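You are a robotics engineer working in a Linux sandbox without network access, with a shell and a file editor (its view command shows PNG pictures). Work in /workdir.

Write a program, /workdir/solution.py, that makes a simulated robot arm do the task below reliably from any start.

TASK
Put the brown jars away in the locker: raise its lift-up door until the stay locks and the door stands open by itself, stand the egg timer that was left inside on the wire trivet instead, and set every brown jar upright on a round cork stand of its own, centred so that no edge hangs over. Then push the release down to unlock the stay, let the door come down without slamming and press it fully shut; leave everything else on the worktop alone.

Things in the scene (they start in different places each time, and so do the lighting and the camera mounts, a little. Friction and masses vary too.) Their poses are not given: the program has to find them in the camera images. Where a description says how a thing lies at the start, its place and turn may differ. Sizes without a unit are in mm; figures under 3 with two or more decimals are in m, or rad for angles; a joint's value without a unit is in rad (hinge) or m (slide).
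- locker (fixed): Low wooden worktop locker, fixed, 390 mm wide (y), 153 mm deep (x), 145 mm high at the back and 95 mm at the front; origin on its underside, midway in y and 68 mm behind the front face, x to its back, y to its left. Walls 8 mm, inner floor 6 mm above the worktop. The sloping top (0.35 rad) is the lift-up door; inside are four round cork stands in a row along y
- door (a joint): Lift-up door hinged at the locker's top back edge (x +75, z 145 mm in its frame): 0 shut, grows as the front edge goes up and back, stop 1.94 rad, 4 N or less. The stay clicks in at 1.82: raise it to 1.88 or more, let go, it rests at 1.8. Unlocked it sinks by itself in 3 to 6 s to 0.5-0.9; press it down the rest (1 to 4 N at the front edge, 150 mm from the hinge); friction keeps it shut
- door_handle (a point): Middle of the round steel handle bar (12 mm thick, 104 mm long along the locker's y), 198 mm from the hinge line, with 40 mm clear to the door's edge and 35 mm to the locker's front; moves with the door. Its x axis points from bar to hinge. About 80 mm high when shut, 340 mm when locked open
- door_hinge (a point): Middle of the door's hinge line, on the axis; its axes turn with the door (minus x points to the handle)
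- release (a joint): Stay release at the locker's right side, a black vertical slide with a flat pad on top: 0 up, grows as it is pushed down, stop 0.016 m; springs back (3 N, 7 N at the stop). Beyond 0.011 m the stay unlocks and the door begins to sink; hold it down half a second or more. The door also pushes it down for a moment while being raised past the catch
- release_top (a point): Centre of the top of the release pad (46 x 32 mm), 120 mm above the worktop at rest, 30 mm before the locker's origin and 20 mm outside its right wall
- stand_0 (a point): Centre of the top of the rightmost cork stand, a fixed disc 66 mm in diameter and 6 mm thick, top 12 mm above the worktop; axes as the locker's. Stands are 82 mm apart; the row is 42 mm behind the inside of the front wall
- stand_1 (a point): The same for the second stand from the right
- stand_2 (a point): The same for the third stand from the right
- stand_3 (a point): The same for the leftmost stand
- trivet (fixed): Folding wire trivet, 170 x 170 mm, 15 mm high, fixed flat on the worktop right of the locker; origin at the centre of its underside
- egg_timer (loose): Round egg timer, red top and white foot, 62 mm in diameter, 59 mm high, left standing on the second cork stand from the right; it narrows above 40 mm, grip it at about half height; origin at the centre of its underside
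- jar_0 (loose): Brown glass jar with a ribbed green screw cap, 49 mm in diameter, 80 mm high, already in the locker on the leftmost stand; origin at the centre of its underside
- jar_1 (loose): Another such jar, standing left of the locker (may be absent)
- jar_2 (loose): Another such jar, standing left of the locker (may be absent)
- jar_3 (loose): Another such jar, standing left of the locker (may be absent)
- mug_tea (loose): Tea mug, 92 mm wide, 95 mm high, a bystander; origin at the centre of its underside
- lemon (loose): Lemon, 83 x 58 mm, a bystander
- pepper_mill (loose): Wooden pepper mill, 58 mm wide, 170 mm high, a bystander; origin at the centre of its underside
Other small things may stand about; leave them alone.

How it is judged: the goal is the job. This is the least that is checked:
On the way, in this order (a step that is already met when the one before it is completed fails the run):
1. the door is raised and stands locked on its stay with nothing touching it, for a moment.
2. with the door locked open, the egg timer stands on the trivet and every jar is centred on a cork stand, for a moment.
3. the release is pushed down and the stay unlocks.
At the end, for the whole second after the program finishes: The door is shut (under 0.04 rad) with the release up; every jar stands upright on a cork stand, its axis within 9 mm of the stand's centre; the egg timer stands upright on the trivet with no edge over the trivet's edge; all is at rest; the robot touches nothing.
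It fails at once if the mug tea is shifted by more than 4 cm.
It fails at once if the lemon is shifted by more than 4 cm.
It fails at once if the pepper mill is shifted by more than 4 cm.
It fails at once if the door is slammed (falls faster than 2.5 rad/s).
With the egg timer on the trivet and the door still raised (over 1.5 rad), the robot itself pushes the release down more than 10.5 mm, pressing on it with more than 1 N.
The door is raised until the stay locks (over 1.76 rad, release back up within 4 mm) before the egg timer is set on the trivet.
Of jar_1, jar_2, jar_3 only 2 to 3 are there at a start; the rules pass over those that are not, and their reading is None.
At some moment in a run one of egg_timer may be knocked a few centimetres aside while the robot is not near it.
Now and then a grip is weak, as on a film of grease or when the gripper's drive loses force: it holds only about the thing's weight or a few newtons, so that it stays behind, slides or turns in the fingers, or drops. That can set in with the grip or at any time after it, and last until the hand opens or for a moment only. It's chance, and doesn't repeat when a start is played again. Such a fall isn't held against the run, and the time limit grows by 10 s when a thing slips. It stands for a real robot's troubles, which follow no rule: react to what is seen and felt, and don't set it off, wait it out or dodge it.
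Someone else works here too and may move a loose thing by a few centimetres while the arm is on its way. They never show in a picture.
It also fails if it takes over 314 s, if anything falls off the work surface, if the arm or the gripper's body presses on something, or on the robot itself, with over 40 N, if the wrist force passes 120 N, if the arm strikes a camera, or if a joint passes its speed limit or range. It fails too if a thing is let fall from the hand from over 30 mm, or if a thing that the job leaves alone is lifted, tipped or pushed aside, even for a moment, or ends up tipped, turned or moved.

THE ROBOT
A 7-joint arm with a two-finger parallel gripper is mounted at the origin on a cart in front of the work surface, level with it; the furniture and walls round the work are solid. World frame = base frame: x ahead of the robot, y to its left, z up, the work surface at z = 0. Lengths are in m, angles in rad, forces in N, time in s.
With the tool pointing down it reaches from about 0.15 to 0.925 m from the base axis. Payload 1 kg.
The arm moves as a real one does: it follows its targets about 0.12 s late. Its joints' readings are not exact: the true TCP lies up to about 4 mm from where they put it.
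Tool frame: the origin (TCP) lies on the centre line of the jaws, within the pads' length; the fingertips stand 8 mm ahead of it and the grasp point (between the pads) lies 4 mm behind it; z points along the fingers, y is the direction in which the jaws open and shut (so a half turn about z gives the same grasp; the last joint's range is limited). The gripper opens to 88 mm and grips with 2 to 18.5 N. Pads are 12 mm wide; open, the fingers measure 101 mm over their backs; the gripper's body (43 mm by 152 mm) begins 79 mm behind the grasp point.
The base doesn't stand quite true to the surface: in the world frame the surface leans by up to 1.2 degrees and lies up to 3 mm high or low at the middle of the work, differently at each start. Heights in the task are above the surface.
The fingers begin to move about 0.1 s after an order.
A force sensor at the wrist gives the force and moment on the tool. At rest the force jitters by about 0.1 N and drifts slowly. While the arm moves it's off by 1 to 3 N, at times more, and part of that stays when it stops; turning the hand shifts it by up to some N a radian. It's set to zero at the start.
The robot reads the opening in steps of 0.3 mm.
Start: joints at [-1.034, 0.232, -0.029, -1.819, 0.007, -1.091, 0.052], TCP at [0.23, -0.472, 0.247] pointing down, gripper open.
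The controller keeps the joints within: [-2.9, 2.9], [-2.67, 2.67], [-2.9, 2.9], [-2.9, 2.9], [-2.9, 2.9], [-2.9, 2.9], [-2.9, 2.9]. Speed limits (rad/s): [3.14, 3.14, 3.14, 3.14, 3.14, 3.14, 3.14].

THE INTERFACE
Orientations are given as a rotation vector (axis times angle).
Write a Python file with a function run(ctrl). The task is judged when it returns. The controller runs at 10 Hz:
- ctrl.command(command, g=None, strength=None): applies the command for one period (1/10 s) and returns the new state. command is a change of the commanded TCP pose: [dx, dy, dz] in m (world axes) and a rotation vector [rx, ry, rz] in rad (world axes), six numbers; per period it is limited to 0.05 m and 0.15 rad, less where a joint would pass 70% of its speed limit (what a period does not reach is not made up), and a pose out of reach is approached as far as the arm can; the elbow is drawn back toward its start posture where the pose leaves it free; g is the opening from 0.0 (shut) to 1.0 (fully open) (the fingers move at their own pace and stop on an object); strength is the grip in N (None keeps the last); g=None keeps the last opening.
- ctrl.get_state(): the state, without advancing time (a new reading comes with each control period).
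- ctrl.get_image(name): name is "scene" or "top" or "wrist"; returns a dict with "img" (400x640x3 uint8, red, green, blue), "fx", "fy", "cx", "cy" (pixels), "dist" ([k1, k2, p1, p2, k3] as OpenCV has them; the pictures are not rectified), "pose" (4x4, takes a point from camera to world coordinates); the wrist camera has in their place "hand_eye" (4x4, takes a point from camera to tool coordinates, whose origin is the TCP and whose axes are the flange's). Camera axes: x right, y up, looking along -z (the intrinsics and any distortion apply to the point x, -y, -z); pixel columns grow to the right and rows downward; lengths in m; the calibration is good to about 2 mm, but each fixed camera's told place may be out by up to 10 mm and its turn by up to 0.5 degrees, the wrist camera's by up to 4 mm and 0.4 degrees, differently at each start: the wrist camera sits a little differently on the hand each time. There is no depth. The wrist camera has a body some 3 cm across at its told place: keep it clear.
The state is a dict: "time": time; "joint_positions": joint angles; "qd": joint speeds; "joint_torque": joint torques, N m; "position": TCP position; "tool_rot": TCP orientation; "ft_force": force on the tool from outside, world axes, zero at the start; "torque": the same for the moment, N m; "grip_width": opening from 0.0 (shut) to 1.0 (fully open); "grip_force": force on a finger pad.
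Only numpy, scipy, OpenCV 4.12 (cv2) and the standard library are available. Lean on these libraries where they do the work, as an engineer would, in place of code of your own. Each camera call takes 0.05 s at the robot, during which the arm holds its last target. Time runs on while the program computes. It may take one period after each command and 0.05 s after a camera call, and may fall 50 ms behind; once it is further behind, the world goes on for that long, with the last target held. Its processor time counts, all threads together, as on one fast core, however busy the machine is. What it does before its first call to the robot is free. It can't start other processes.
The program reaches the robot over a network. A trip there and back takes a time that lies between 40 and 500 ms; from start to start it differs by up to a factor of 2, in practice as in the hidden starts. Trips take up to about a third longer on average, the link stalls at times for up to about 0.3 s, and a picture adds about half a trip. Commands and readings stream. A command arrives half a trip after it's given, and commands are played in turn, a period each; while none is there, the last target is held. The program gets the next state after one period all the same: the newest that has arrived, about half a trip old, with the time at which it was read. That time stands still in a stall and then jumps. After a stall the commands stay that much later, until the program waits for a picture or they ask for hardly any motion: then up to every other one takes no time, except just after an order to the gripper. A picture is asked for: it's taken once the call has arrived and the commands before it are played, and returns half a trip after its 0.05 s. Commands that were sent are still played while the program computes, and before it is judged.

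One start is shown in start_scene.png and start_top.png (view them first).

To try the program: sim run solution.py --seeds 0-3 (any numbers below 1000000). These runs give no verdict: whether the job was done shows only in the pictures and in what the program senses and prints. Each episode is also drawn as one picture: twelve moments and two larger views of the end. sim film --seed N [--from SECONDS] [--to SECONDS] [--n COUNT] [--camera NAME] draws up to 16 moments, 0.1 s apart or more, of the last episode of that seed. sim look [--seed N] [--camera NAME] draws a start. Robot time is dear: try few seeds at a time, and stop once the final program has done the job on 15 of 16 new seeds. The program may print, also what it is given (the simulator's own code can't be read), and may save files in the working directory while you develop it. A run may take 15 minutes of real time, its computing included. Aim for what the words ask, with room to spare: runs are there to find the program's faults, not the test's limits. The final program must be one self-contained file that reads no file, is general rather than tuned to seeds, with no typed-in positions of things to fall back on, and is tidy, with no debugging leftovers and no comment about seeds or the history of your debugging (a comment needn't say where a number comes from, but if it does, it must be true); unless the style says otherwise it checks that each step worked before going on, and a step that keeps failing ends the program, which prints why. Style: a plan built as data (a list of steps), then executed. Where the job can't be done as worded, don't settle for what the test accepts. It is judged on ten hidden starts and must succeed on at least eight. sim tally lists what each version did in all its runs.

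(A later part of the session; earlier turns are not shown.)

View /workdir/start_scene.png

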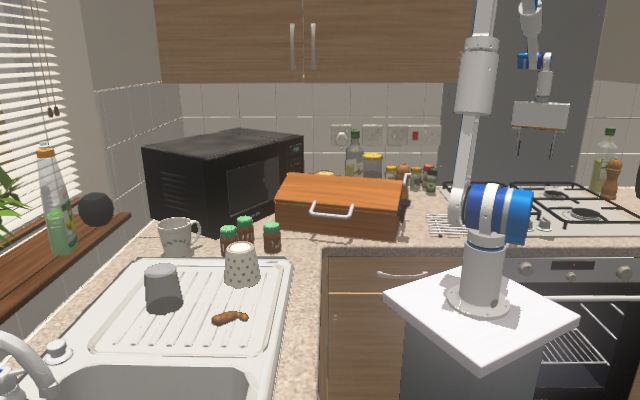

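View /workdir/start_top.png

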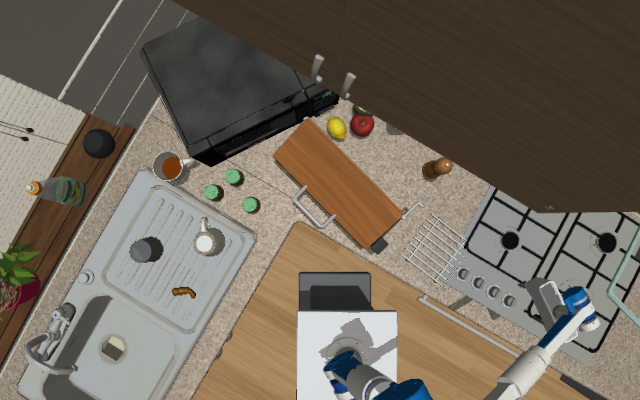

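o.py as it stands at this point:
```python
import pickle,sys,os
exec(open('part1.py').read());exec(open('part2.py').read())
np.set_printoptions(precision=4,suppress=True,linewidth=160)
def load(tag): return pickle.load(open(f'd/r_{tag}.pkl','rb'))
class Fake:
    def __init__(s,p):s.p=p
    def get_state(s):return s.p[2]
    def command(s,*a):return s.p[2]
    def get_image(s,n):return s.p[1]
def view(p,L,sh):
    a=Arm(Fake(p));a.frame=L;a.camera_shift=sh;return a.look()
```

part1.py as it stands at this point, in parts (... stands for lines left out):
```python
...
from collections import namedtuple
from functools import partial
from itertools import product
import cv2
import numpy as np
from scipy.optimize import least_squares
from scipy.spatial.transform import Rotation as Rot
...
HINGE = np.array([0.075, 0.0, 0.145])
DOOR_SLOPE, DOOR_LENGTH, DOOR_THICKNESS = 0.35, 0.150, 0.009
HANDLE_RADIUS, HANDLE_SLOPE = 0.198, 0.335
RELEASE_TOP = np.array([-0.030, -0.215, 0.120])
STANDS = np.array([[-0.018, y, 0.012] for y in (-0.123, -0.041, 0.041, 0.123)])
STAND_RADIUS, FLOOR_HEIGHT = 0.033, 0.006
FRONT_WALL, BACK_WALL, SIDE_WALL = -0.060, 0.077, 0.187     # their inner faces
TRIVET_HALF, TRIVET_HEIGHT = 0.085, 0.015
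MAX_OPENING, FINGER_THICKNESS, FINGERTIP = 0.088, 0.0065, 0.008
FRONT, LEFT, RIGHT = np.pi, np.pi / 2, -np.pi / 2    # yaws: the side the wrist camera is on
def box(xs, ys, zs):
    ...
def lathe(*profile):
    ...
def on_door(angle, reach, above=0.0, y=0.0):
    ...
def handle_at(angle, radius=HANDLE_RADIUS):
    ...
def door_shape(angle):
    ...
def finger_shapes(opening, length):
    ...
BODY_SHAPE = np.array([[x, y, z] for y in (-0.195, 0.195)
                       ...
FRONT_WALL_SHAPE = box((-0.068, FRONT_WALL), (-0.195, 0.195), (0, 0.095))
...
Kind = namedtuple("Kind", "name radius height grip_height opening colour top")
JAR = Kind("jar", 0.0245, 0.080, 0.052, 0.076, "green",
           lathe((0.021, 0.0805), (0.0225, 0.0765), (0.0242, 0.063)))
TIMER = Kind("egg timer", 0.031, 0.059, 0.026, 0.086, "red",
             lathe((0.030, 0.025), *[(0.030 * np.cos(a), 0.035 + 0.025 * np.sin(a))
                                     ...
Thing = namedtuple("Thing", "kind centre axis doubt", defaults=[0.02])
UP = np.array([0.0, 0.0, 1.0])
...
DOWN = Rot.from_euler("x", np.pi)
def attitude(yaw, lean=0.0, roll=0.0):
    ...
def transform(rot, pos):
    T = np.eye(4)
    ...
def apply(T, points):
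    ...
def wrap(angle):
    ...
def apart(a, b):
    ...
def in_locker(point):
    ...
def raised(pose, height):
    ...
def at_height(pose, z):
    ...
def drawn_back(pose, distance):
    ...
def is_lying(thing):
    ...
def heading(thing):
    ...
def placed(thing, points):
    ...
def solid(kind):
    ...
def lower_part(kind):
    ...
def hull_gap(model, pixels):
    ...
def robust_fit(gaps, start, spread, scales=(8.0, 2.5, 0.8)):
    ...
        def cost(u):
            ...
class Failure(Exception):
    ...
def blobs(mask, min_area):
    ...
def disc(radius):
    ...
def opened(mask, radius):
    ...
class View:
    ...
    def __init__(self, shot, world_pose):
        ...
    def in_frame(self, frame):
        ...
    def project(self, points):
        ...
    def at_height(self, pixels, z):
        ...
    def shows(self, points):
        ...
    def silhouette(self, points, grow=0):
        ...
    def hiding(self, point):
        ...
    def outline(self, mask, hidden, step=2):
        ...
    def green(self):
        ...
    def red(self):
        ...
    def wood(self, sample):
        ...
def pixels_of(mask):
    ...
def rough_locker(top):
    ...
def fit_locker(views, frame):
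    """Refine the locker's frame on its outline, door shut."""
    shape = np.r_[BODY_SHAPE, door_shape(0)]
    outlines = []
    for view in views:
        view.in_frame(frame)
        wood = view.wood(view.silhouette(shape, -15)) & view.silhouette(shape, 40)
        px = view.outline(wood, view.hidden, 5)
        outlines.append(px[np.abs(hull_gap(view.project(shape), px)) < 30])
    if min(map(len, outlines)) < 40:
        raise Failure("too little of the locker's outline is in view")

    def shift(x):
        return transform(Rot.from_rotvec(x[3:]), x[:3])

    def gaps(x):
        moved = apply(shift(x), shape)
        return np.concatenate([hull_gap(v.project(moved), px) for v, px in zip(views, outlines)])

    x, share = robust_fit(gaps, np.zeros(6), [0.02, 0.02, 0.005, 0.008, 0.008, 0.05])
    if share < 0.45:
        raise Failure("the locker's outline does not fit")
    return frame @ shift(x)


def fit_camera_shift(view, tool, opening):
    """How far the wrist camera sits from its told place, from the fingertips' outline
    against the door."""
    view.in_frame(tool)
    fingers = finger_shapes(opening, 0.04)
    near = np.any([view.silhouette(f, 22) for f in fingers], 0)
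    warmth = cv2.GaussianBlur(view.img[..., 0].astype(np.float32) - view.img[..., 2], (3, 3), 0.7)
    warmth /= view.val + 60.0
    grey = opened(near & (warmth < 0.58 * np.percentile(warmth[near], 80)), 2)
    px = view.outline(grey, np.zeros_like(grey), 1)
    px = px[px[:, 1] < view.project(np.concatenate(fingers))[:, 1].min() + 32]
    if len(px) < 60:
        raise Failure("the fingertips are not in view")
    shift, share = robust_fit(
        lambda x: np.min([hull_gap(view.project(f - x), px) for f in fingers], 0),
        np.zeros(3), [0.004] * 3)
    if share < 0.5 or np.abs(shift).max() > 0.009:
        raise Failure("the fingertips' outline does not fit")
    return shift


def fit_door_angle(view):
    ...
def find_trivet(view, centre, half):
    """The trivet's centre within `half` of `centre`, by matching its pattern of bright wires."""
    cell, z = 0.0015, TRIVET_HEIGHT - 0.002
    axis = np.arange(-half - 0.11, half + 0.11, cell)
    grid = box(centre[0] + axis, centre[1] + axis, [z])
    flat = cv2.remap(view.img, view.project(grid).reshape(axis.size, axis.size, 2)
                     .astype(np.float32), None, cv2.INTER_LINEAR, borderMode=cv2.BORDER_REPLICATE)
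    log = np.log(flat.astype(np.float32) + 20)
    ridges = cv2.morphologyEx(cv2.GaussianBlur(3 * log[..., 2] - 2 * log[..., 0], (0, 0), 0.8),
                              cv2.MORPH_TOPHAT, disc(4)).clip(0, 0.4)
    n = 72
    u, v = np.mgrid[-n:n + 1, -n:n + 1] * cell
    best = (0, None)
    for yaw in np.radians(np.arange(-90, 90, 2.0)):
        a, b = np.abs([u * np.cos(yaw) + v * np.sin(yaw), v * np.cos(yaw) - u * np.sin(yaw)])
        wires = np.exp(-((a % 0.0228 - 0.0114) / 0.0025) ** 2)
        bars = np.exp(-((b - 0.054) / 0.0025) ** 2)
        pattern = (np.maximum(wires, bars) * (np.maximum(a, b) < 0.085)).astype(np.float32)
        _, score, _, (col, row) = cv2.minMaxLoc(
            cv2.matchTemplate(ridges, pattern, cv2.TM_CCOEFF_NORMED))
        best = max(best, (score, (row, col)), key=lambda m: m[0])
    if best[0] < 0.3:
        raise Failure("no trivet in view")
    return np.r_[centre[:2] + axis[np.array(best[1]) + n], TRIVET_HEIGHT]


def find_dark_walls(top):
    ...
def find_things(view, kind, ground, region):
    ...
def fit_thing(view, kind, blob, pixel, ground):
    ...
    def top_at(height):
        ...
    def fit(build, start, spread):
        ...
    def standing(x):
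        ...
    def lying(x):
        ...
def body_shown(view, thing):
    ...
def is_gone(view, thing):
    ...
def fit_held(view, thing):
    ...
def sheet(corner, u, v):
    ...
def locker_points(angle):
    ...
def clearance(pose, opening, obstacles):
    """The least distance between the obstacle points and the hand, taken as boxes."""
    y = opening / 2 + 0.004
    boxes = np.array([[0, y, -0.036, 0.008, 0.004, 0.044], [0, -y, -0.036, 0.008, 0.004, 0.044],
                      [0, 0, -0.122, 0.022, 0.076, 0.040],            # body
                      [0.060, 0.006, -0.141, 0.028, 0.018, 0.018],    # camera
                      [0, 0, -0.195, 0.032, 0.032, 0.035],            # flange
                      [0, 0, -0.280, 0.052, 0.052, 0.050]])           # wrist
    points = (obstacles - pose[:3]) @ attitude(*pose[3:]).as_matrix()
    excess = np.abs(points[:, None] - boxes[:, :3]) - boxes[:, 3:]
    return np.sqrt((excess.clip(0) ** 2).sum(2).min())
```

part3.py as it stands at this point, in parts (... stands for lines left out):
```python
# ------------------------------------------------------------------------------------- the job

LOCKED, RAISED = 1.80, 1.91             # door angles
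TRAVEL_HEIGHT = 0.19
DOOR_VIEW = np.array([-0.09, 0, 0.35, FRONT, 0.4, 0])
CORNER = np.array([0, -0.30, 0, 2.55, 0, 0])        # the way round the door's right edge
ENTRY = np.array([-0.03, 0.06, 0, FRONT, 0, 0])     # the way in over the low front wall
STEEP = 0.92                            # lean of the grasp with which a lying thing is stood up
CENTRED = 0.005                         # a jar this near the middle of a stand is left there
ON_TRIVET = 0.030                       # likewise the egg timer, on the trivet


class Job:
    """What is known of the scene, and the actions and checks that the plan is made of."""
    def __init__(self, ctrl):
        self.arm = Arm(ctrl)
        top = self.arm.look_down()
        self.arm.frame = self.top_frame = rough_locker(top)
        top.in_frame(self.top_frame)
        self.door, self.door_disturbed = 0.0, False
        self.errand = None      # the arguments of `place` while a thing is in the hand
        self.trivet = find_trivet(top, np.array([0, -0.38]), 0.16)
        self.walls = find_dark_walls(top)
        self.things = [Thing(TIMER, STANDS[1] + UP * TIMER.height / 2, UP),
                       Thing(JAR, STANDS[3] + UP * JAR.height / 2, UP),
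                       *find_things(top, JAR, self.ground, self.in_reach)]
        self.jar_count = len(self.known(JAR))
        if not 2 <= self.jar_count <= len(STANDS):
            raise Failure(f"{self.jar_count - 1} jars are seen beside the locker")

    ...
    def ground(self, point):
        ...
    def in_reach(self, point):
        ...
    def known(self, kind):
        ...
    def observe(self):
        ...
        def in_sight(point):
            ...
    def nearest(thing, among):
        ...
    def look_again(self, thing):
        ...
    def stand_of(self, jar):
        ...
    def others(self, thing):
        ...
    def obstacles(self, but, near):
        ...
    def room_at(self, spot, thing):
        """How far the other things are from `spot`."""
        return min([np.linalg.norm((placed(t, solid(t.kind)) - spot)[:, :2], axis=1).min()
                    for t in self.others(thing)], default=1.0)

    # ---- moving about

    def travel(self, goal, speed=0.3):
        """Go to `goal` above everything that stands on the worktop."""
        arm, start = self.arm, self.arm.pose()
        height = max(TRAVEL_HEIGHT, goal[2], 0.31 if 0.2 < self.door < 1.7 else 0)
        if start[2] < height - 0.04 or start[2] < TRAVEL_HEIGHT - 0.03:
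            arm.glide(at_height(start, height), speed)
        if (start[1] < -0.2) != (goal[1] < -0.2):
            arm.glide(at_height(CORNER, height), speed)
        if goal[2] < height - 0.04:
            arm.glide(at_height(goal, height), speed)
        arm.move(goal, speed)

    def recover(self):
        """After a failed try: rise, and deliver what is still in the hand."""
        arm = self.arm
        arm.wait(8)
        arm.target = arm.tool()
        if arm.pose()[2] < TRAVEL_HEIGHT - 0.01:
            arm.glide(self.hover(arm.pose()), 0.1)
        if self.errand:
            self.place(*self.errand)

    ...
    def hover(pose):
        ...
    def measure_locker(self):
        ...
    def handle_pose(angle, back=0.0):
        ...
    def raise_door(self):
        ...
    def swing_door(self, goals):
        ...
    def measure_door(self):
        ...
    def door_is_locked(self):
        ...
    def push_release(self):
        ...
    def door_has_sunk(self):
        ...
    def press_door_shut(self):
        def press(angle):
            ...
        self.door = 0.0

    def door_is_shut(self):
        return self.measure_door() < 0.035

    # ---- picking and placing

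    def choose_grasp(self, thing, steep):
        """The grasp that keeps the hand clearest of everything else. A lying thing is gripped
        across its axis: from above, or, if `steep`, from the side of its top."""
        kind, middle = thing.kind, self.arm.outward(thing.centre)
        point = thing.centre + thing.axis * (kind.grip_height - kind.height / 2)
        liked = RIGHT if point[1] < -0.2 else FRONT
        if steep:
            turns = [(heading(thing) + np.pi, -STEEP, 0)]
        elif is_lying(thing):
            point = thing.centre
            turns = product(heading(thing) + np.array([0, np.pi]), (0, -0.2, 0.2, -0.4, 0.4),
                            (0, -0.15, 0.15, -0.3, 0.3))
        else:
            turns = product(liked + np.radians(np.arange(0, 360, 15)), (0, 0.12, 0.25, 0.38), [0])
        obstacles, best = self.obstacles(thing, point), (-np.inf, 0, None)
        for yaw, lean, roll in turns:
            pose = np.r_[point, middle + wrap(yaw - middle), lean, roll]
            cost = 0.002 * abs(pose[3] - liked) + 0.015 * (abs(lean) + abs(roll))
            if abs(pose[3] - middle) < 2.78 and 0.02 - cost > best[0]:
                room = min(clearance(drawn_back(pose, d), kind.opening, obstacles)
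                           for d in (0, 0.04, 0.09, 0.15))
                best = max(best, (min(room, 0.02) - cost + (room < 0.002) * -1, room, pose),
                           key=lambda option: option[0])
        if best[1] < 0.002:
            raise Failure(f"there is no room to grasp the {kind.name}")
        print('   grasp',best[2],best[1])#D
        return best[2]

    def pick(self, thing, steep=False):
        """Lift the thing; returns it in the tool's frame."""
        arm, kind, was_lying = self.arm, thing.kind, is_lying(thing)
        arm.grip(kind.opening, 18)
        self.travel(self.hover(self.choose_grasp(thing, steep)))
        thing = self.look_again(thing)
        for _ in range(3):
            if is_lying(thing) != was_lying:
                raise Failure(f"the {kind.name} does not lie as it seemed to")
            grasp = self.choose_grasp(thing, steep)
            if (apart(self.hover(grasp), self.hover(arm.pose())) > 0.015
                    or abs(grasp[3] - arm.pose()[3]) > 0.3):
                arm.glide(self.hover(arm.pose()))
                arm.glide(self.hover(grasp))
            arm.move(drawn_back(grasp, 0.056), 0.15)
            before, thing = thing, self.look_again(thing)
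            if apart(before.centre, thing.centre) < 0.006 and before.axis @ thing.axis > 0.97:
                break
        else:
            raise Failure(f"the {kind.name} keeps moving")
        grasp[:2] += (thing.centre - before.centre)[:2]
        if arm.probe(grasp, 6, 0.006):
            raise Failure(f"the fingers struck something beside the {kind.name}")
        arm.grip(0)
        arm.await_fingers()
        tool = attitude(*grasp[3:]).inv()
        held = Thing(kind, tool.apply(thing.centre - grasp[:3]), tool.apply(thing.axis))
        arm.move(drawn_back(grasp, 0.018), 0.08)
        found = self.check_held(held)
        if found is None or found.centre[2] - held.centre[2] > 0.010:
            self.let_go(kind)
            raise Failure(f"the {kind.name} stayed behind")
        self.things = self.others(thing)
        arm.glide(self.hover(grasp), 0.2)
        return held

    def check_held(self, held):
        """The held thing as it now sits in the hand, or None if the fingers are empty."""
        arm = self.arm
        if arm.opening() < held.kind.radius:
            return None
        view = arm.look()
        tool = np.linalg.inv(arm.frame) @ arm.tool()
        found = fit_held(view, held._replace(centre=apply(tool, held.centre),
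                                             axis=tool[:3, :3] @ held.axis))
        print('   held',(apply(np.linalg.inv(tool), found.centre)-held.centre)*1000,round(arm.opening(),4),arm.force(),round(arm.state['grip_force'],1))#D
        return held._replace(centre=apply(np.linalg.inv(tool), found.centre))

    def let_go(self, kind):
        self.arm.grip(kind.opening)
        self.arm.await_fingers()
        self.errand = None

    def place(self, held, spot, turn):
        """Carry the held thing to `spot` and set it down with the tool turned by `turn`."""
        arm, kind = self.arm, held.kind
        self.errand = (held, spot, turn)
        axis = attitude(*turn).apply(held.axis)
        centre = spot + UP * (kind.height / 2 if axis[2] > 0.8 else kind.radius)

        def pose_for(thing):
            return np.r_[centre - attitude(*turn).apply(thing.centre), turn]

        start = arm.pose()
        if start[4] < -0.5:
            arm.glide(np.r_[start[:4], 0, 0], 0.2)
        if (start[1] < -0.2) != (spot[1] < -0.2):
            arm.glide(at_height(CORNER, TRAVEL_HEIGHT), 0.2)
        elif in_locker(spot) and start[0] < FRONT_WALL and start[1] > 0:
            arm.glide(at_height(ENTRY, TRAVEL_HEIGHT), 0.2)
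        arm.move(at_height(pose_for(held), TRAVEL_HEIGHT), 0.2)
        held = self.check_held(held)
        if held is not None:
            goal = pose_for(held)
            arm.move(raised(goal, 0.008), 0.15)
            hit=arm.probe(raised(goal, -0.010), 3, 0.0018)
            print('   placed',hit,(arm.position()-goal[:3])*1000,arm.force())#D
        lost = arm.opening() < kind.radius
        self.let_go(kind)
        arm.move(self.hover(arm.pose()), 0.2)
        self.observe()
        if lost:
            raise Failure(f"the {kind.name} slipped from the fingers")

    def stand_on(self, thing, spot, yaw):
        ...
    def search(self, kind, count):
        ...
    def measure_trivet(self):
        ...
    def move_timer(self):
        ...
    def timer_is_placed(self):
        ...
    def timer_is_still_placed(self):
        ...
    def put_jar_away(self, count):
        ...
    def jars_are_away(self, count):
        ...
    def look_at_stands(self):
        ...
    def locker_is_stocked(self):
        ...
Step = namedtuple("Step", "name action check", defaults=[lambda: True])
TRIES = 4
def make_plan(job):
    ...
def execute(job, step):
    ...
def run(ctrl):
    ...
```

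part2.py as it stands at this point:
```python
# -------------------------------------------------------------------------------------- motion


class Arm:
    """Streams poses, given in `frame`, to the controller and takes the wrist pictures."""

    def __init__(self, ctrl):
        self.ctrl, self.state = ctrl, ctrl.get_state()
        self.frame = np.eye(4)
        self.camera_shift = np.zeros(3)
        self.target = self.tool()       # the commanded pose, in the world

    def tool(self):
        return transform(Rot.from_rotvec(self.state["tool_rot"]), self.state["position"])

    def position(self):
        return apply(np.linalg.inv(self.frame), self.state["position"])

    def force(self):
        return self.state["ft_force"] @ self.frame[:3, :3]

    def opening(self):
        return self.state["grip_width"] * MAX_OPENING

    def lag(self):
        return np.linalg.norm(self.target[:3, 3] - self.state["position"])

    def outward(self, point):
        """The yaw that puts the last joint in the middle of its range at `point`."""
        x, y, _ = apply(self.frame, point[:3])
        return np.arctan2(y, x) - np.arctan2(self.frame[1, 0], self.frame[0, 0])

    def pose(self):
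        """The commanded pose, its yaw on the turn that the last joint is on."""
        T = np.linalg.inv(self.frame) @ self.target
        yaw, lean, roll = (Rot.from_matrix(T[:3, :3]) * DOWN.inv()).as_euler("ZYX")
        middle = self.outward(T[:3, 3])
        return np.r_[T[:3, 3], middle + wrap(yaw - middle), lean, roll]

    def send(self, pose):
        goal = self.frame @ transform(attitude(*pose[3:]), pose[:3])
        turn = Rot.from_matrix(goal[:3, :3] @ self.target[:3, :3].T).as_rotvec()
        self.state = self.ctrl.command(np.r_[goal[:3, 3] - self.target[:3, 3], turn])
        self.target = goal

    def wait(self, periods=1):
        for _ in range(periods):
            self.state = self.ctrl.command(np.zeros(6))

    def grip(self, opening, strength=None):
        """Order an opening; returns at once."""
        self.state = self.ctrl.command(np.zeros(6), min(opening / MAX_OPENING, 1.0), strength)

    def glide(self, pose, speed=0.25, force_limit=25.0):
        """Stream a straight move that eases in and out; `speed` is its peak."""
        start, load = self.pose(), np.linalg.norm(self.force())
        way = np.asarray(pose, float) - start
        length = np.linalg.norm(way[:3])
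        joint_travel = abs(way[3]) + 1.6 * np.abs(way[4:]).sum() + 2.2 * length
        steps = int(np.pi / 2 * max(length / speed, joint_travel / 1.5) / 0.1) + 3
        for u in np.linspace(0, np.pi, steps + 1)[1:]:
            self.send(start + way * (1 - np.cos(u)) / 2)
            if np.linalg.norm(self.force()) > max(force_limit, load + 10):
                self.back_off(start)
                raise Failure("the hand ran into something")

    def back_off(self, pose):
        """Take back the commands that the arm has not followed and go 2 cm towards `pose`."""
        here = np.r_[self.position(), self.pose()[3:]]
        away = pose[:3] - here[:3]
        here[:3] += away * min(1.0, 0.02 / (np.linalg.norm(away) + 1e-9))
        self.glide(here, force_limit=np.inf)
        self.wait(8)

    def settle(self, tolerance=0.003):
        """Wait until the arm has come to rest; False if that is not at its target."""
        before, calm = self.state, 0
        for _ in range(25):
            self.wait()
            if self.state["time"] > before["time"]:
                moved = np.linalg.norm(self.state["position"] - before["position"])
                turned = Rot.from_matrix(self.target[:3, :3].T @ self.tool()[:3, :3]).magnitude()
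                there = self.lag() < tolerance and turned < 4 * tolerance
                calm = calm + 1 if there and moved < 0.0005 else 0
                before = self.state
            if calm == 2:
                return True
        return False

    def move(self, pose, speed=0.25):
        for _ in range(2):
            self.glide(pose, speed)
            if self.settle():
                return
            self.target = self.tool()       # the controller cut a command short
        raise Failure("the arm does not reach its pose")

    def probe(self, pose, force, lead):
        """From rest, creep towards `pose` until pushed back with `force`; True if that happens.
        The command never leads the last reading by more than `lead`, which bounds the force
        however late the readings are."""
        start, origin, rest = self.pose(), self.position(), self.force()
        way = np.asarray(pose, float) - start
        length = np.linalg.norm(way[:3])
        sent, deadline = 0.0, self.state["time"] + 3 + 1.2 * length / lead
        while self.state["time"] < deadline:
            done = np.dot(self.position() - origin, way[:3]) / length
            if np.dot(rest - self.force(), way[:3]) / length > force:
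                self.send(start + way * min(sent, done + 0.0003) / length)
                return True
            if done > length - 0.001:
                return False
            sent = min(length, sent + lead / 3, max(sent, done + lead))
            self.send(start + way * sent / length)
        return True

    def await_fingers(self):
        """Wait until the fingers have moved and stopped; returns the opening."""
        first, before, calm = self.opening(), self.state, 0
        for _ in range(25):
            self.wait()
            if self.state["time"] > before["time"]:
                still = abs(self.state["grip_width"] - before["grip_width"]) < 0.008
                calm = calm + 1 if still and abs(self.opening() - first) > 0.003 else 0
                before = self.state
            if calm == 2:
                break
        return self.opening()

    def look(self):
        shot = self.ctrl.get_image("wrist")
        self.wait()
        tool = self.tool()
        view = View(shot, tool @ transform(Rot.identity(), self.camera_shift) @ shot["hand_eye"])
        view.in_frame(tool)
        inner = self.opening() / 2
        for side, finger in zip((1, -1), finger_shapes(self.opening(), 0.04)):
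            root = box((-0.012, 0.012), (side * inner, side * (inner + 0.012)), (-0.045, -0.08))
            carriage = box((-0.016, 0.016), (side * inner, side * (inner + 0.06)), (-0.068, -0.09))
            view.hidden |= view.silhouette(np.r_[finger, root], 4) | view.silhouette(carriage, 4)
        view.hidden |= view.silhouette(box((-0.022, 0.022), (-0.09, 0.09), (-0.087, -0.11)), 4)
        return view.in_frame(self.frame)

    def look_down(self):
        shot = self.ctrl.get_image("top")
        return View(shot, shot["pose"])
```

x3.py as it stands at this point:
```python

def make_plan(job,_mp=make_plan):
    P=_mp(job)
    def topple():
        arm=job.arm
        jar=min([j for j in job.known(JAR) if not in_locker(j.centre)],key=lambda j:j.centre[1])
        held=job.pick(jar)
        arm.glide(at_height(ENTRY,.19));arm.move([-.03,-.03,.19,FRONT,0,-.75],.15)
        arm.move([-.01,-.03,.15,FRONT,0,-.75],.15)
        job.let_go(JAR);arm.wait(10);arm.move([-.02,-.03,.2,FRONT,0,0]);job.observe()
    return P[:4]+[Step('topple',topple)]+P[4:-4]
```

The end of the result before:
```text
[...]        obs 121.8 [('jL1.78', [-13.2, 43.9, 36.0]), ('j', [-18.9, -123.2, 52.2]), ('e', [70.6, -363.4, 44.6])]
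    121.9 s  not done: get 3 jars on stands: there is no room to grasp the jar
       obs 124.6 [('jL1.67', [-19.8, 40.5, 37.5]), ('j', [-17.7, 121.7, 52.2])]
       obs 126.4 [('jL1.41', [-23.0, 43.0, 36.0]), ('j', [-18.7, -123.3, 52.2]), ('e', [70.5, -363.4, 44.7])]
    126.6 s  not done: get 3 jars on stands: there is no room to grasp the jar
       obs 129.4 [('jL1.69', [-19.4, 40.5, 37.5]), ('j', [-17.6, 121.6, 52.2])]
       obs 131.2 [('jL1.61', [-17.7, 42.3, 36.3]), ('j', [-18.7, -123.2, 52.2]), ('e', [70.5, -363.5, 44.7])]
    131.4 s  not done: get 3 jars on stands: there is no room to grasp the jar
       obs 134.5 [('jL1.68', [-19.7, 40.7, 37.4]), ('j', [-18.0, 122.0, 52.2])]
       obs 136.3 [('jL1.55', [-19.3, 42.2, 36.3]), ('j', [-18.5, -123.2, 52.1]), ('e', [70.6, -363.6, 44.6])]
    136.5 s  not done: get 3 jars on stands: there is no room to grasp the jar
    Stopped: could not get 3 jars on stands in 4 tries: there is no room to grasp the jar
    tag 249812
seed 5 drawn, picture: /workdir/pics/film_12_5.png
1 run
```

```bash
cd /workdir; python - <<'E'
s=open('part1.py').read()
s=s.replace("""    y = opening / 2 + 0.004
    boxes = np.array([[0, y, -0.036, 0.008, 0.004, 0.044], [0, -y, -0.036, 0.008, 0.004, 0.044],
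""","""    y, half = (opening + FINGER_THICKNESS) / 2, FINGER_THICKNESS / 2
    boxes = np.array([[0, y, -0.036, 0.008, half, 0.044], [0, -y, -0.036, 0.008, half, 0.044],
""")
open('part1.py','w').write(s)
s=open('part3.py').read()
a=s.index("    def choose_grasp(");b=s.index("    def check_held(")
s=s[:a]+'''    def choose_grasp(self, thing, steep):
        """The grasp that keeps the hand clearest of everything else: (pose, opening). A lying
        thing is gripped from above, or, if `steep`, from the side of its top."""
        kind, middle = thing.kind, self.arm.outward(thing.centre)
        point = thing.centre + thing.axis * (kind.grip_height - kind.height / 2)
        liked = RIGHT if point[1] < -0.2 else FRONT
        openings = (kind.opening, 2 * kind.radius + 0.010)
        if steep:
            options = [(heading(thing) + np.pi, -STEEP, 0, kind.opening)]
        elif is_lying(thing):
            point, tilts = thing.centre, (0, -0.17, 0.17, -0.34, 0.34)
            options = [*product(heading(thing) + np.array([0, np.pi]), [0], tilts, openings),
                       *product(heading(thing) + np.array([LEFT, RIGHT]), tilts, [0], [MAX_OPENING])]
        else:
            options = product(liked + np.radians(np.arange(0, 360, 15)), (0, 0.12, 0.25, 0.38),
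                              [0], openings)
        obstacles, best, grasp = self.obstacles(thing, point), -np.inf, None
        for yaw, lean, roll, opening in options:
            pose = np.r_[point, middle + wrap(yaw - middle), lean, roll]
            cost = (0.002 * abs(pose[3] - liked) + 0.015 * (abs(lean) + abs(roll))
                    + 0.015 * (opening != kind.opening))
            if abs(pose[3] - middle) < 2.78 and 0.02 - cost > best:
                room = min(clearance(p, opening, obstacles) for p in
                           (pose, drawn_back(pose, 0.04), drawn_back(pose, 0.09), self.hover(pose)))
                if room > 0.003 and min(room, 0.02) - cost > best:
                    best, grasp = min(room, 0.02) - cost, (pose, opening)
                    _r=room#D
        if grasp is None:
            raise Failure(f"there is no room to grasp the {kind.name}")
        print('   grasp',grasp,_r)#D
        return grasp

    def pick(self, thing, steep=False):
        """Lift the thing; returns it in the tool's frame."""
        arm, kind, was_lying = self.arm, thing.kind, is_lying(thing)
        grasp, self.opening = self.choose_grasp(thing, steep)
        arm.grip(self.opening, 18)
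        self.travel(self.hover(grasp))
        thing = self.look_again(thing)
        for _ in range(3):
            if is_lying(thing) != was_lying:
                raise Failure(f"the {kind.name} does not lie as it seemed to")
            grasp, self.opening = self.choose_grasp(thing, steep)
            arm.grip(self.opening)
            change = self.hover(grasp) - self.hover(arm.pose())
            if np.linalg.norm(change[:3]) > 0.015 or abs(change[3]) > 0.3:
                arm.glide(self.hover(arm.pose()))
                self.cross(self.hover(grasp), 0.25)
            arm.move(drawn_back(grasp, 0.056), 0.15)
            before, thing = thing, self.look_again(thing)
            if apart(before.centre, thing.centre) < 0.006 and before.axis @ thing.axis > 0.99:
                break
        else:
            raise Failure(f"the {kind.name} keeps moving")
        grasp[:2] += (thing.centre - before.centre)[:2]
        if arm.probe(grasp, 6, 0.006):
            raise Failure(f"the fingers struck something beside the {kind.name}")
        arm.grip(0)
        arm.await_fingers()
        tool = attitude(*grasp[3:]).inv()
        held = Thing(kind, tool.apply(thing.centre - grasp[:3]), tool.apply(thing.axis))
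        arm.move(drawn_back(grasp, 0.018), 0.08)
        found = self.check_held(held)
        if found is None or found.centre[2] - held.centre[2] > 0.010:
            self.let_go()
            raise Failure(f"the {kind.name} stayed behind")
        self.things = self.others(thing)
        return held

'''+s[b:]
s=s.replace('''    def let_go(self, kind):
        self.arm.grip(kind.opening)''','''    def let_go(self):
        self.arm.grip(self.opening)''').replace("self.let_go(kind)","self.let_go()")
a=s.index("        start = arm.pose()\n        if start[4] < -0.5");b=s.index("        held = self.check_held(held)\n        if held is not None")
s=s[:a]+'''        start = self.hover(arm.pose())
        arm.glide(start, 0.2)
        if start[4] < -0.5:
            arm.glide(np.r_[start[:4], 0, 0], 0.2)
        if in_locker(spot) and start[0] < -0.1 and start[1] > 0:
            arm.glide(at_height(ENTRY, TRAVEL_HEIGHT), 0.2)
        self.cross(at_height(pose_for(held), TRAVEL_HEIGHT), 0.2)
        arm.settle()
'''+s[b:]
a=s.index("    def travel(");b=s.index("    def recover(")
s=s[:a]+'''    def cross(self, goal, speed):
        """Move to `goal` at its height, keeping the turning hand away from the open door."""
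        arm, start = self.arm, self.arm.pose()
        if (start[1] < -0.2) != (goal[1] < -0.2):
            arm.glide(at_height(CORNER, goal[2]), speed)
        elif goal[1] > -0.2 and abs(goal[3] - start[3]) > 0.9:
            for pose in (start, goal):
                arm.glide(np.r_[min(pose[0], -0.08), pose[1:]], speed)
        arm.glide(goal, speed)

    def travel(self, goal, speed=0.3):
        """Go to `goal` above everything that stands on the worktop."""
        arm, start = self.arm, self.arm.pose()
        height = max(TRAVEL_HEIGHT, goal[2], 0.31 if 0.2 < self.door < 1.7 else 0)
        if start[2] < height - 0.035:
            arm.glide(at_height(start, height), speed)
        self.cross(at_height(goal, height), speed)
        if goal[2] < height or not arm.settle():
            arm.move(goal, speed)

'''+s[b:]
s=s.replace("        self.errand = None      #","        self.opening = MAX_OPENING      # of the fingers round the thing being handled\n        self.errand = None              #")
open('part3.py','w').write(s)
s=open('part2.py').read()
s=s.replace('''        for _ in range(2):
            self.glide(pose, speed)
            if self.settle():
                return
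            self.target = self.tool()       # the controller cut a command short
        raise Failure("the arm does not reach its pose")''','''        self.glide(pose, speed)
        self.arrive()

    def arrive(self):
        """Come to rest at the target, making up for commands that the controller cut short."""
        pose = self.pose()
        for _ in range(3):
            if self.settle():
                return
            self.target = self.tool()
            self.glide(pose, 0.1)
        raise Failure("the arm does not reach its pose")''')
open('part2.py','w').write(s)
s=open('part3.py').read()
s=s.replace('''        if goal[2] < height or not arm.settle():
            arm.move(goal, speed)
''','''        if goal[2] < height:
            arm.glide(goal, speed)
        arm.arrive()
''').replace("TRAVEL_HEIGHT), 0.2)\n        arm.settle()","TRAVEL_HEIGHT), 0.2)\n        arm.arrive()")
open('part3.py','w').write(s)
E
sed -i 's/job.let_go(JAR)/job.let_go()/; s/held=job.pick(jar)/held=job.pick(jar);arm.glide(job.hover(arm.pose()))/' x3.py
cat > t7.py <<'E'
from o import *
exec(open('part3.py').read())
log,pics,dbg=load('249812');j=Job(Fake(pics[0]));j.arm.frame=dbg['L'];j.door=1.82
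j.things=[Thing(JAR,STANDS[3]+UP*.04,UP)]
for c,h in[((-.019,.042,.036),1.6),((-.035,0,.036),1.6),((.02,-.04,.031),1.5),((.052,0,.031),-1.57),((-.01,0,.036),0),((.02,-.05,.036),3),((0,0,.036),.8),((-.095,.1,.0245),1.57),((-.15,.2,.0245),.3)]:
    print(c,h,end='')
    try:j.choose_grasp(Thing(JAR,np.array(c),np.array([np.cos(h),np.sin(h),0])),False)
    except Failure as e:print(e)
for c in[(.046,-.041),(.046,-.1),(.046,.03),(-.029,-.041),(0,-.15),(.03,.06)]:
    print(c,end='');j.choose_grasp(Thing(TIMER,np.r_[c,.036],UP),False)
h=j.arm.outward([-.14,.15,0])+2.15
j.choose_grasp(Thing(JAR,np.array([-.14,.15,.0245]),np.array([np.cos(h),np.sin(h),0])),True)
print(clearance(np.r_[STANDS[1]+UP*.052,FRONT,np.pi/2-STEEP,0],.076,locker_points(1.82)))
E
python t7.py
```

```text
(-0.019, 0.042, 0.036) 1.6   grasp (array([-0.019 ,  0.042 ,  0.036 ,  3.1708,  0.    ,  0.    ]), 0.088) 0.005946709049543756
(-0.035, 0, 0.036) 1.6   grasp (array([-0.035,  0.   ,  0.036,  1.6  ,  0.   ,  0.   ]), 0.076) 0.004897868919043567
(0.02, -0.04, 0.031) 1.5   grasp (array([ 0.02  , -0.04  ,  0.031 ,  3.0708,  0.17  ,  0.    ]), 0.088) 0.024273873794369193
(0.052, 0, 0.031) -1.57   grasp (array([0.052 , 0.    , 0.031 , 3.1424, 0.34  , 0.    ]), 0.088) 0.015106220319046392
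(-0.01, 0, 0.036) 0   grasp (array([-0.01  ,  0.    ,  0.036 ,  3.1416,  0.    ,  0.    ]), 0.076) 0.008392027256568721
(0.02, -0.05, 0.036) 3there is no room to grasp the jar
(0, 0, 0.036) 0.8   grasp (array([ 0.   ,  0.   ,  0.036,  0.8  ,  0.   , -0.17 ]), 0.076) 0.009068546305045224
(-0.095, 0.1, 0.0245) 1.57   grasp (array([-0.095 ,  0.1   ,  0.0245,  3.1408,  0.17  ,  0.    ]), 0.088) 0.0178524099248552
(-0.15, 0.2, 0.0245) 0.3   grasp (array([-0.15  ,  0.2   ,  0.0245,  3.4416,  0.    ,  0.    ]), 0.076) 0.04028495726469448
(0.046, -0.041)   grasp (array([ 0.046 , -0.041 ,  0.0325,  3.1416,  0.25  ,  0.    ]), 0.086) 0.021605972013366705
(0.046, -0.1)   grasp (array([ 0.046 , -0.1   ,  0.0325,  3.1416,  0.25  ,  0.    ]), 0.086) 0.010999999999999996
(0.046, 0.03)   grasp (array([0.046 , 0.03  , 0.0325, 3.1416, 0.25  , 0.    ]), 0.086) 0.015035493280863592
(-0.029, -0.041)   grasp (array([-0.029 , -0.041 ,  0.0325,  3.1416,  0.    ,  0.    ]), 0.086) 0.021476731594914523
(0, -0.15)   grasp (array([ 0.    , -0.15  ,  0.0325,  2.0944,  0.25  ,  0.    ]), 0.086) 0.0038423357573209695
(0.03, 0.06)   grasp (array([0.03  , 0.06  , 0.0325, 2.8798, 0.25  , 0.    ]), 0.086) 0.014323612998961238
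   grasp (array([-0.1519,  0.1483,  0.0245,  0.1414, -0.92  ,  0.    ]), 0.076) 0.0665683313431732
0.006634843185580023
```

```bash
cd /workdir; python - <<'E'
s=open('part1.py').read()
s=s.replace("""    y, half = (opening + FINGER_THICKNESS) / 2, FINGER_THICKNESS / 2
    boxes = np.array([[0, y, -0.036, 0.008, half, 0.044], [0, -y, -0.036, 0.008, half, 0.044],
""","""    boxes = np.array([[0, 0, -0.036, 0.008, opening / 2 + FINGER_THICKNESS, 0.044],   # jaws
""")
open('part1.py','w').write(s)
s=open('part3.py').read()
s=s.replace("STEEP = 0.92","STEEP = 1.02").replace("np.array([0, np.pi]), [0], tilts, openings)","np.array([0, np.pi]), tilts, tilts, openings)")
open('part3.py','w').write(s)
E
time python t7.py; cat part1.py part2.py part3.py x3.py rec.py > dev.py; sim run dev.py --seeds 5 | tail -n +24
```

```text
(-0.019, 0.042, 0.036) 1.6   grasp (array([-0.019 ,  0.042 ,  0.036 ,  3.1708,  0.    ,  0.    ]), 0.088) 0.005946709049543759
(-0.035, 0, 0.036) 1.6   grasp (array([-0.035 ,  0.    ,  0.036 ,  3.1708,  0.    ,  0.    ]), 0.088) 0.015600137776118357
(0.02, -0.04, 0.031) 1.5   grasp (array([ 0.02  , -0.04  ,  0.031 ,  3.0708,  0.17  ,  0.    ]), 0.088) 0.024273873794369193
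(0.052, 0, 0.031) -1.57   grasp (array([0.052 , 0.    , 0.031 , 3.1424, 0.34  , 0.    ]), 0.088) 0.015104834755987511
(-0.01, 0, 0.036) 0   grasp (array([-0.01  ,  0.    ,  0.036 ,  3.1416,  0.17  ,  0.    ]), 0.076) 0.023153777748147496
(0.02, -0.05, 0.036) 3   grasp (array([ 0.02 , -0.05 ,  0.036,  3.   ,  0.17 ,  0.   ]), 0.076) 0.02022494074978202
(0, 0, 0.036) 0.8   grasp (array([ 0.   ,  0.   ,  0.036,  0.8  ,  0.   , -0.17 ]), 0.076) 0.009068546305045224
(-0.095, 0.1, 0.0245) 1.57   grasp (array([-0.095 ,  0.1   ,  0.0245,  3.1408,  0.17  ,  0.    ]), 0.088) 0.0178524099248552
(-0.15, 0.2, 0.0245) 0.3   grasp (array([-0.15  ,  0.2   ,  0.0245,  3.4416,  0.    ,  0.    ]), 0.076) 0.04028495726469448
(0.046, -0.041)   grasp (array([ 0.046 , -0.041 ,  0.0325,  3.1416,  0.25  ,  0.    ]), 0.086) 0.021605972013366705
(0.046, -0.1)   grasp (array([ 0.046 , -0.1   ,  0.0325,  3.1416,  0.25  ,  0.    ]), 0.086) 0.010999999999999996
(0.046, 0.03)   grasp (array([0.046 , 0.03  , 0.0325, 3.1416, 0.25  , 0.    ]), 0.086) 0.015035493280863592
(-0.029, -0.041)   grasp (array([-0.029 , -0.041 ,  0.0325,  3.1416,  0.    ,  0.    ]), 0.086) 0.021476731594914523
(0, -0.15)   grasp (array([ 0.    , -0.15  ,  0.0325,  2.0944,  0.25  ,  0.    ]), 0.086) 0.0038423357573209717
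(0.03, 0.06)   grasp (array([0.03  , 0.06  , 0.0325, 2.8798, 0.25  , 0.    ]), 0.086) 0.014323612998961238
   grasp (array([-0.1519,  0.1483,  0.0245,  0.1414, -1.02  ,  0.    ]), 0.076) 0.06682137745701566
0.0115641924330721
       held [-0.2488 -0.25    0.3919] 0.0469 [ 0.9459 -0.5148 -1.0206] 18.0
       obs 93.8 [('jL1.61', [-19.2, 43.3, 35.8])]
     93.8 s  done: topple
       obs 95.3 [('j', [-144.5, 231.6, 40.6]), ('jL1.68', [-19.8, 40.7, 37.4]), ('j', [-17.9, 122.1, 52.2])]
       obs 97.3 [('jL1.39', [-23.9, 43.2, 36.0]), ('e', [70.4, -362.5, 44.6])]
       grasp (array([-0.1445,  0.2316,  0.0526,  3.4034,  0.    ,  0.    ]), 0.076) 0.025295410363665283
       obs 100.2 [('j', [-146.7, 228.6, 39.8])]
       grasp (array([-0.1467,  0.2286,  0.0518,  3.1416,  0.    ,  0.    ]), 0.076) 0.01996181951680977
       obs 102.4 [('j', [-146.8, 228.4, 40.0])]
       held [-0.629  -0.0718  1.1294] 0.0469 [ 0.7644 -0.527  -1.0705] 18.0
       held [-0.51    0.0807  0.5571] 0.0469 [ 0.9494 -0.4766 -0.7738] 18.0
       placed True [ 0.6917  0.2556 -0.0466] [-0.6755 -0.8701  9.5823]
       obs 118.9 [('j', [-17.6, -122.6, 52.2]), ('e', [71.8, -362.9, 44.6])]
    118.9 s  done: get 2 jars on stands
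       obs 120.9 [('jL1.68', [-19.8, 40.6, 37.4]), ('j', [-17.9, 121.9, 52.2])]
       obs 122.7 [('jL1.81', [-12.4, 44.3, 36.0]), ('j', [-18.6, -123.1, 52.1]), ('e', [70.4, -363.0, 44.6])]
       grasp (array([-0.0124,  0.0443,  0.036 ,  1.8149,  0.17  ,  0.    ]), 0.059000000000000004) 0.005436629025864762
       obs 127.5 [('j', [-18.3, 121.1, 52.4]), ('jL1.49', [-25.3, 39.1, 36.8])]
       grasp (array([-0.0253,  0.0391,  0.0368,  3.0644,  0.    ,  0.    ]), 0.088) 0.007391921183601859
       obs 133.3 [('jL1.50', [-24.6, 40.6, 38.1])]
       held [ 0.1371 -2.0824  0.1368] 0.0808 [ 0.9493 -0.5908 -1.3045] 17.8
       held [ 0.6129 -2.214  -0.4938] 0.0808 [ 0.6052  0.1877 -1.2757] 17.8
       placed True [0.5502 0.5939 2.2292] [-0.4228 -0.6432  6.6889]
       obs 155.3 [('j', [-20.3, 120.6, 52.0]), ('jL2.94', [-139.6, 151.5, 25.7])]
       grasp (array([-0.1513,  0.1539,  0.0257, -0.2017, -1.02  ,  0.    ]), 0.076) 0.06371415360885763
       obs 160.4 [('jL3.09', [-143.2, 156.6, 25.9]), ('eL-0.18', [52.2, -345.4, 45.6])]
       grasp (array([-0.1552,  0.1573,  0.0259, -0.0539, -1.02  ,  0.    ]), 0.076) 0.0740746809629578
       obs 164.0 [('jL3.05', [-144.3, 153.6, 27.6])]
       held [ 2.5409 -0.1249 -1.5544] 0.0462 [-0.641  -0.3581 -2.0154] 18.0
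       held [ 2.6785 -0.3136 -1.8942] 0.0462 [ 0.2994 -0.4074 -0.737 ] 18.0
       placed True [1.1948 0.2739 5.1082] [ 0.2471 -0.4595  5.2993]
       obs 185.1 [('j', [-19.3, -123.2, 52.2]), ('j', [-6.5, -39.2, 52.5]), ('e', [68.7, -361.0, 44.3])]
    185.1 s  not done: get 3 jars on stands: the check afterwards failed
       obs 188.1 [('j', [-17.9, 122.1, 52.2]), ('j', [-9.0, -38.7, 52.2])]
       obs 189.9 [('j', [-19.0, -122.5, 52.2]), ('j', [-5.7, -38.1, 52.2]), ('e', [70.6, -362.3, 44.6])]
       grasp (array([-0.0057, -0.0381,  0.0642,  3.4034,  0.12  ,  0.    ]), 0.076) 0.01615467118196587
       obs 191.8 [('j', [-19.8, -122.8, 52.1]), ('j', [-6.2, -38.6, 52.2])]
       grasp (array([-0.0062, -0.0386,  0.0642,  2.618 ,  0.12  ,  0.    ]), 0.076) 0.016318328899998413
       obs 195.2 [('j', [-6.5, -38.9, 52.4])]
       held [ 0.4392  0.0332 -0.8936] 0.0459 [ 0.6485 -0.6557 -1.3018] 18.0
       held [ 0.4483  0.0416 -0.9299] 0.0459 [ 0.604  -0.4783 -1.1656] 18.0
       placed True [0.2274 0.05   1.2337] [-1.2304 -1.4838  7.0506]
       obs 209.0 [('j', [-19.6, -123.1, 52.2]), ('j', [-16.9, -40.9, 52.2])]
    209.0 s  done: get 3 jars on stands
       obs 210.6 [('j', [-20.1, -40.8, 52.2]), ('j', [-18.1, 122.2, 52.2])]
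       obs 212.4 [('j', [-18.9, -122.6, 52.2]), ('j', [-16.5, -40.1, 52.1]), ('e', [70.5, -362.4, 44.6])]
    212.4 s  done: keep every jar centred
    tag 249812
seed 5 drawn, picture: /workdir/pics/film_13_5.png
1 run

real	0m5.730s
user	0m6.497s
sys	0m0.144s
```

```bash
cd /workdir; cat > t8.py <<'E'
import re
src=open('part1.py').read().replace("    if share < 0.45:","    print('lock',round(share,2),end=' ')\n    if share < 0.45:").replace("    if share < 0.5 or","    print('fing',round(share,2),len(px),shift*1000,end=' ')\n    if share < 0.5 or").replace("    if best[0] < 0.3:","    print('triv',round(best[0],2),end=' ')\n    if best[0] < 0.3:")
from o import *
exec(src);exec(open('part2.py').read());exec(open('part3.py').read())
for tag in sys.argv[1:]:
    log,pics,dbg=load(tag);print(tag,end=' ');j=Job(Fake(pics[0]));F=j.top_frame;L=dbg['L'];sh=dbg['sh'];z=np.zeros(3)
    find_trivet(view(pics[1],F,z),j.trivet,.035)
    a=Arm(Fake(pics[2]));fit_camera_shift(a.look(),a.tool(),a.opening())
    fit_locker([view(pics[i],F,sh) for i in(3,4)],fit_locker([view(pics[3],F,sh)],F))
    print([round(fit_door_angle(view(p,L,sh)),2).item() for p in pics[1:] if apply(np.linalg.inv(L),p[2]['position'])[2]>.33])
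    q=np.array([s['joint_positions'] for _,_,s in log]);print('   qmax',np.abs(q).max(0),'fast',sorted({(int(s['time']),int(np.abs(s['qd']).argmax())+1) for _,_,s in log if np.abs(s['qd']).max()>1.95}))
E
python t8.py 653339 249812 510625 328423 332221
```

```text
653339 triv 0.86 triv 0.7 fing 0.89 135 [-0.1633  0.9388 -0.7905] lock 0.75 lock 0.67 [1.85, 1.85, 0.81, 0.81, 0.05]
   qmax [1.0335 0.6342 0.3902 2.3356 1.1214 1.4658 2.5643] fast [(12, 7)]
249812 triv 0.81 triv 0.8 fing 0.85 149 [-2.244   0.0633  0.409 ] lock 0.87 lock 0.86 [1.83, 1.83]
   qmax [1.6702 0.882  1.868  2.4572 1.4298 1.3949 2.8884] fast [(12, 7), (84, 3)]
510625 triv 0.85 triv 0.66 fing 0.93 114 [ 0.8815 -0.1742  5.1437] lock 0.86 lock 0.8 [1.83, 1.83, 0.79, 0.79, 0.02]
   qmax [1.0335 0.6375 0.4367 2.4315 1.3886 1.4852 2.677 ] fast [(12, 7)]
328423 triv 0.85 triv 0.79 fing 0.94 122 [0.8474 2.0881 3.1562] lock 0.85 lock 0.78 [1.83, 1.83, 0.79, 0.79, 0.02]
   qmax [1.0335 0.6299 0.4021 2.3596 1.1494 1.449  2.4695] fast [(12, 7)]
332221 triv 0.77 triv 0.62 fing 0.91 115 [1.7017 2.4357 2.8999] lock 0.88 lock 0.86 [1.82, 1.82, 0.79, 0.79, 0.01]
   qmax [1.0335 0.6674 0.4265 2.4291 1.3677 1.4607 2.6011] fast [(12, 7)]
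```

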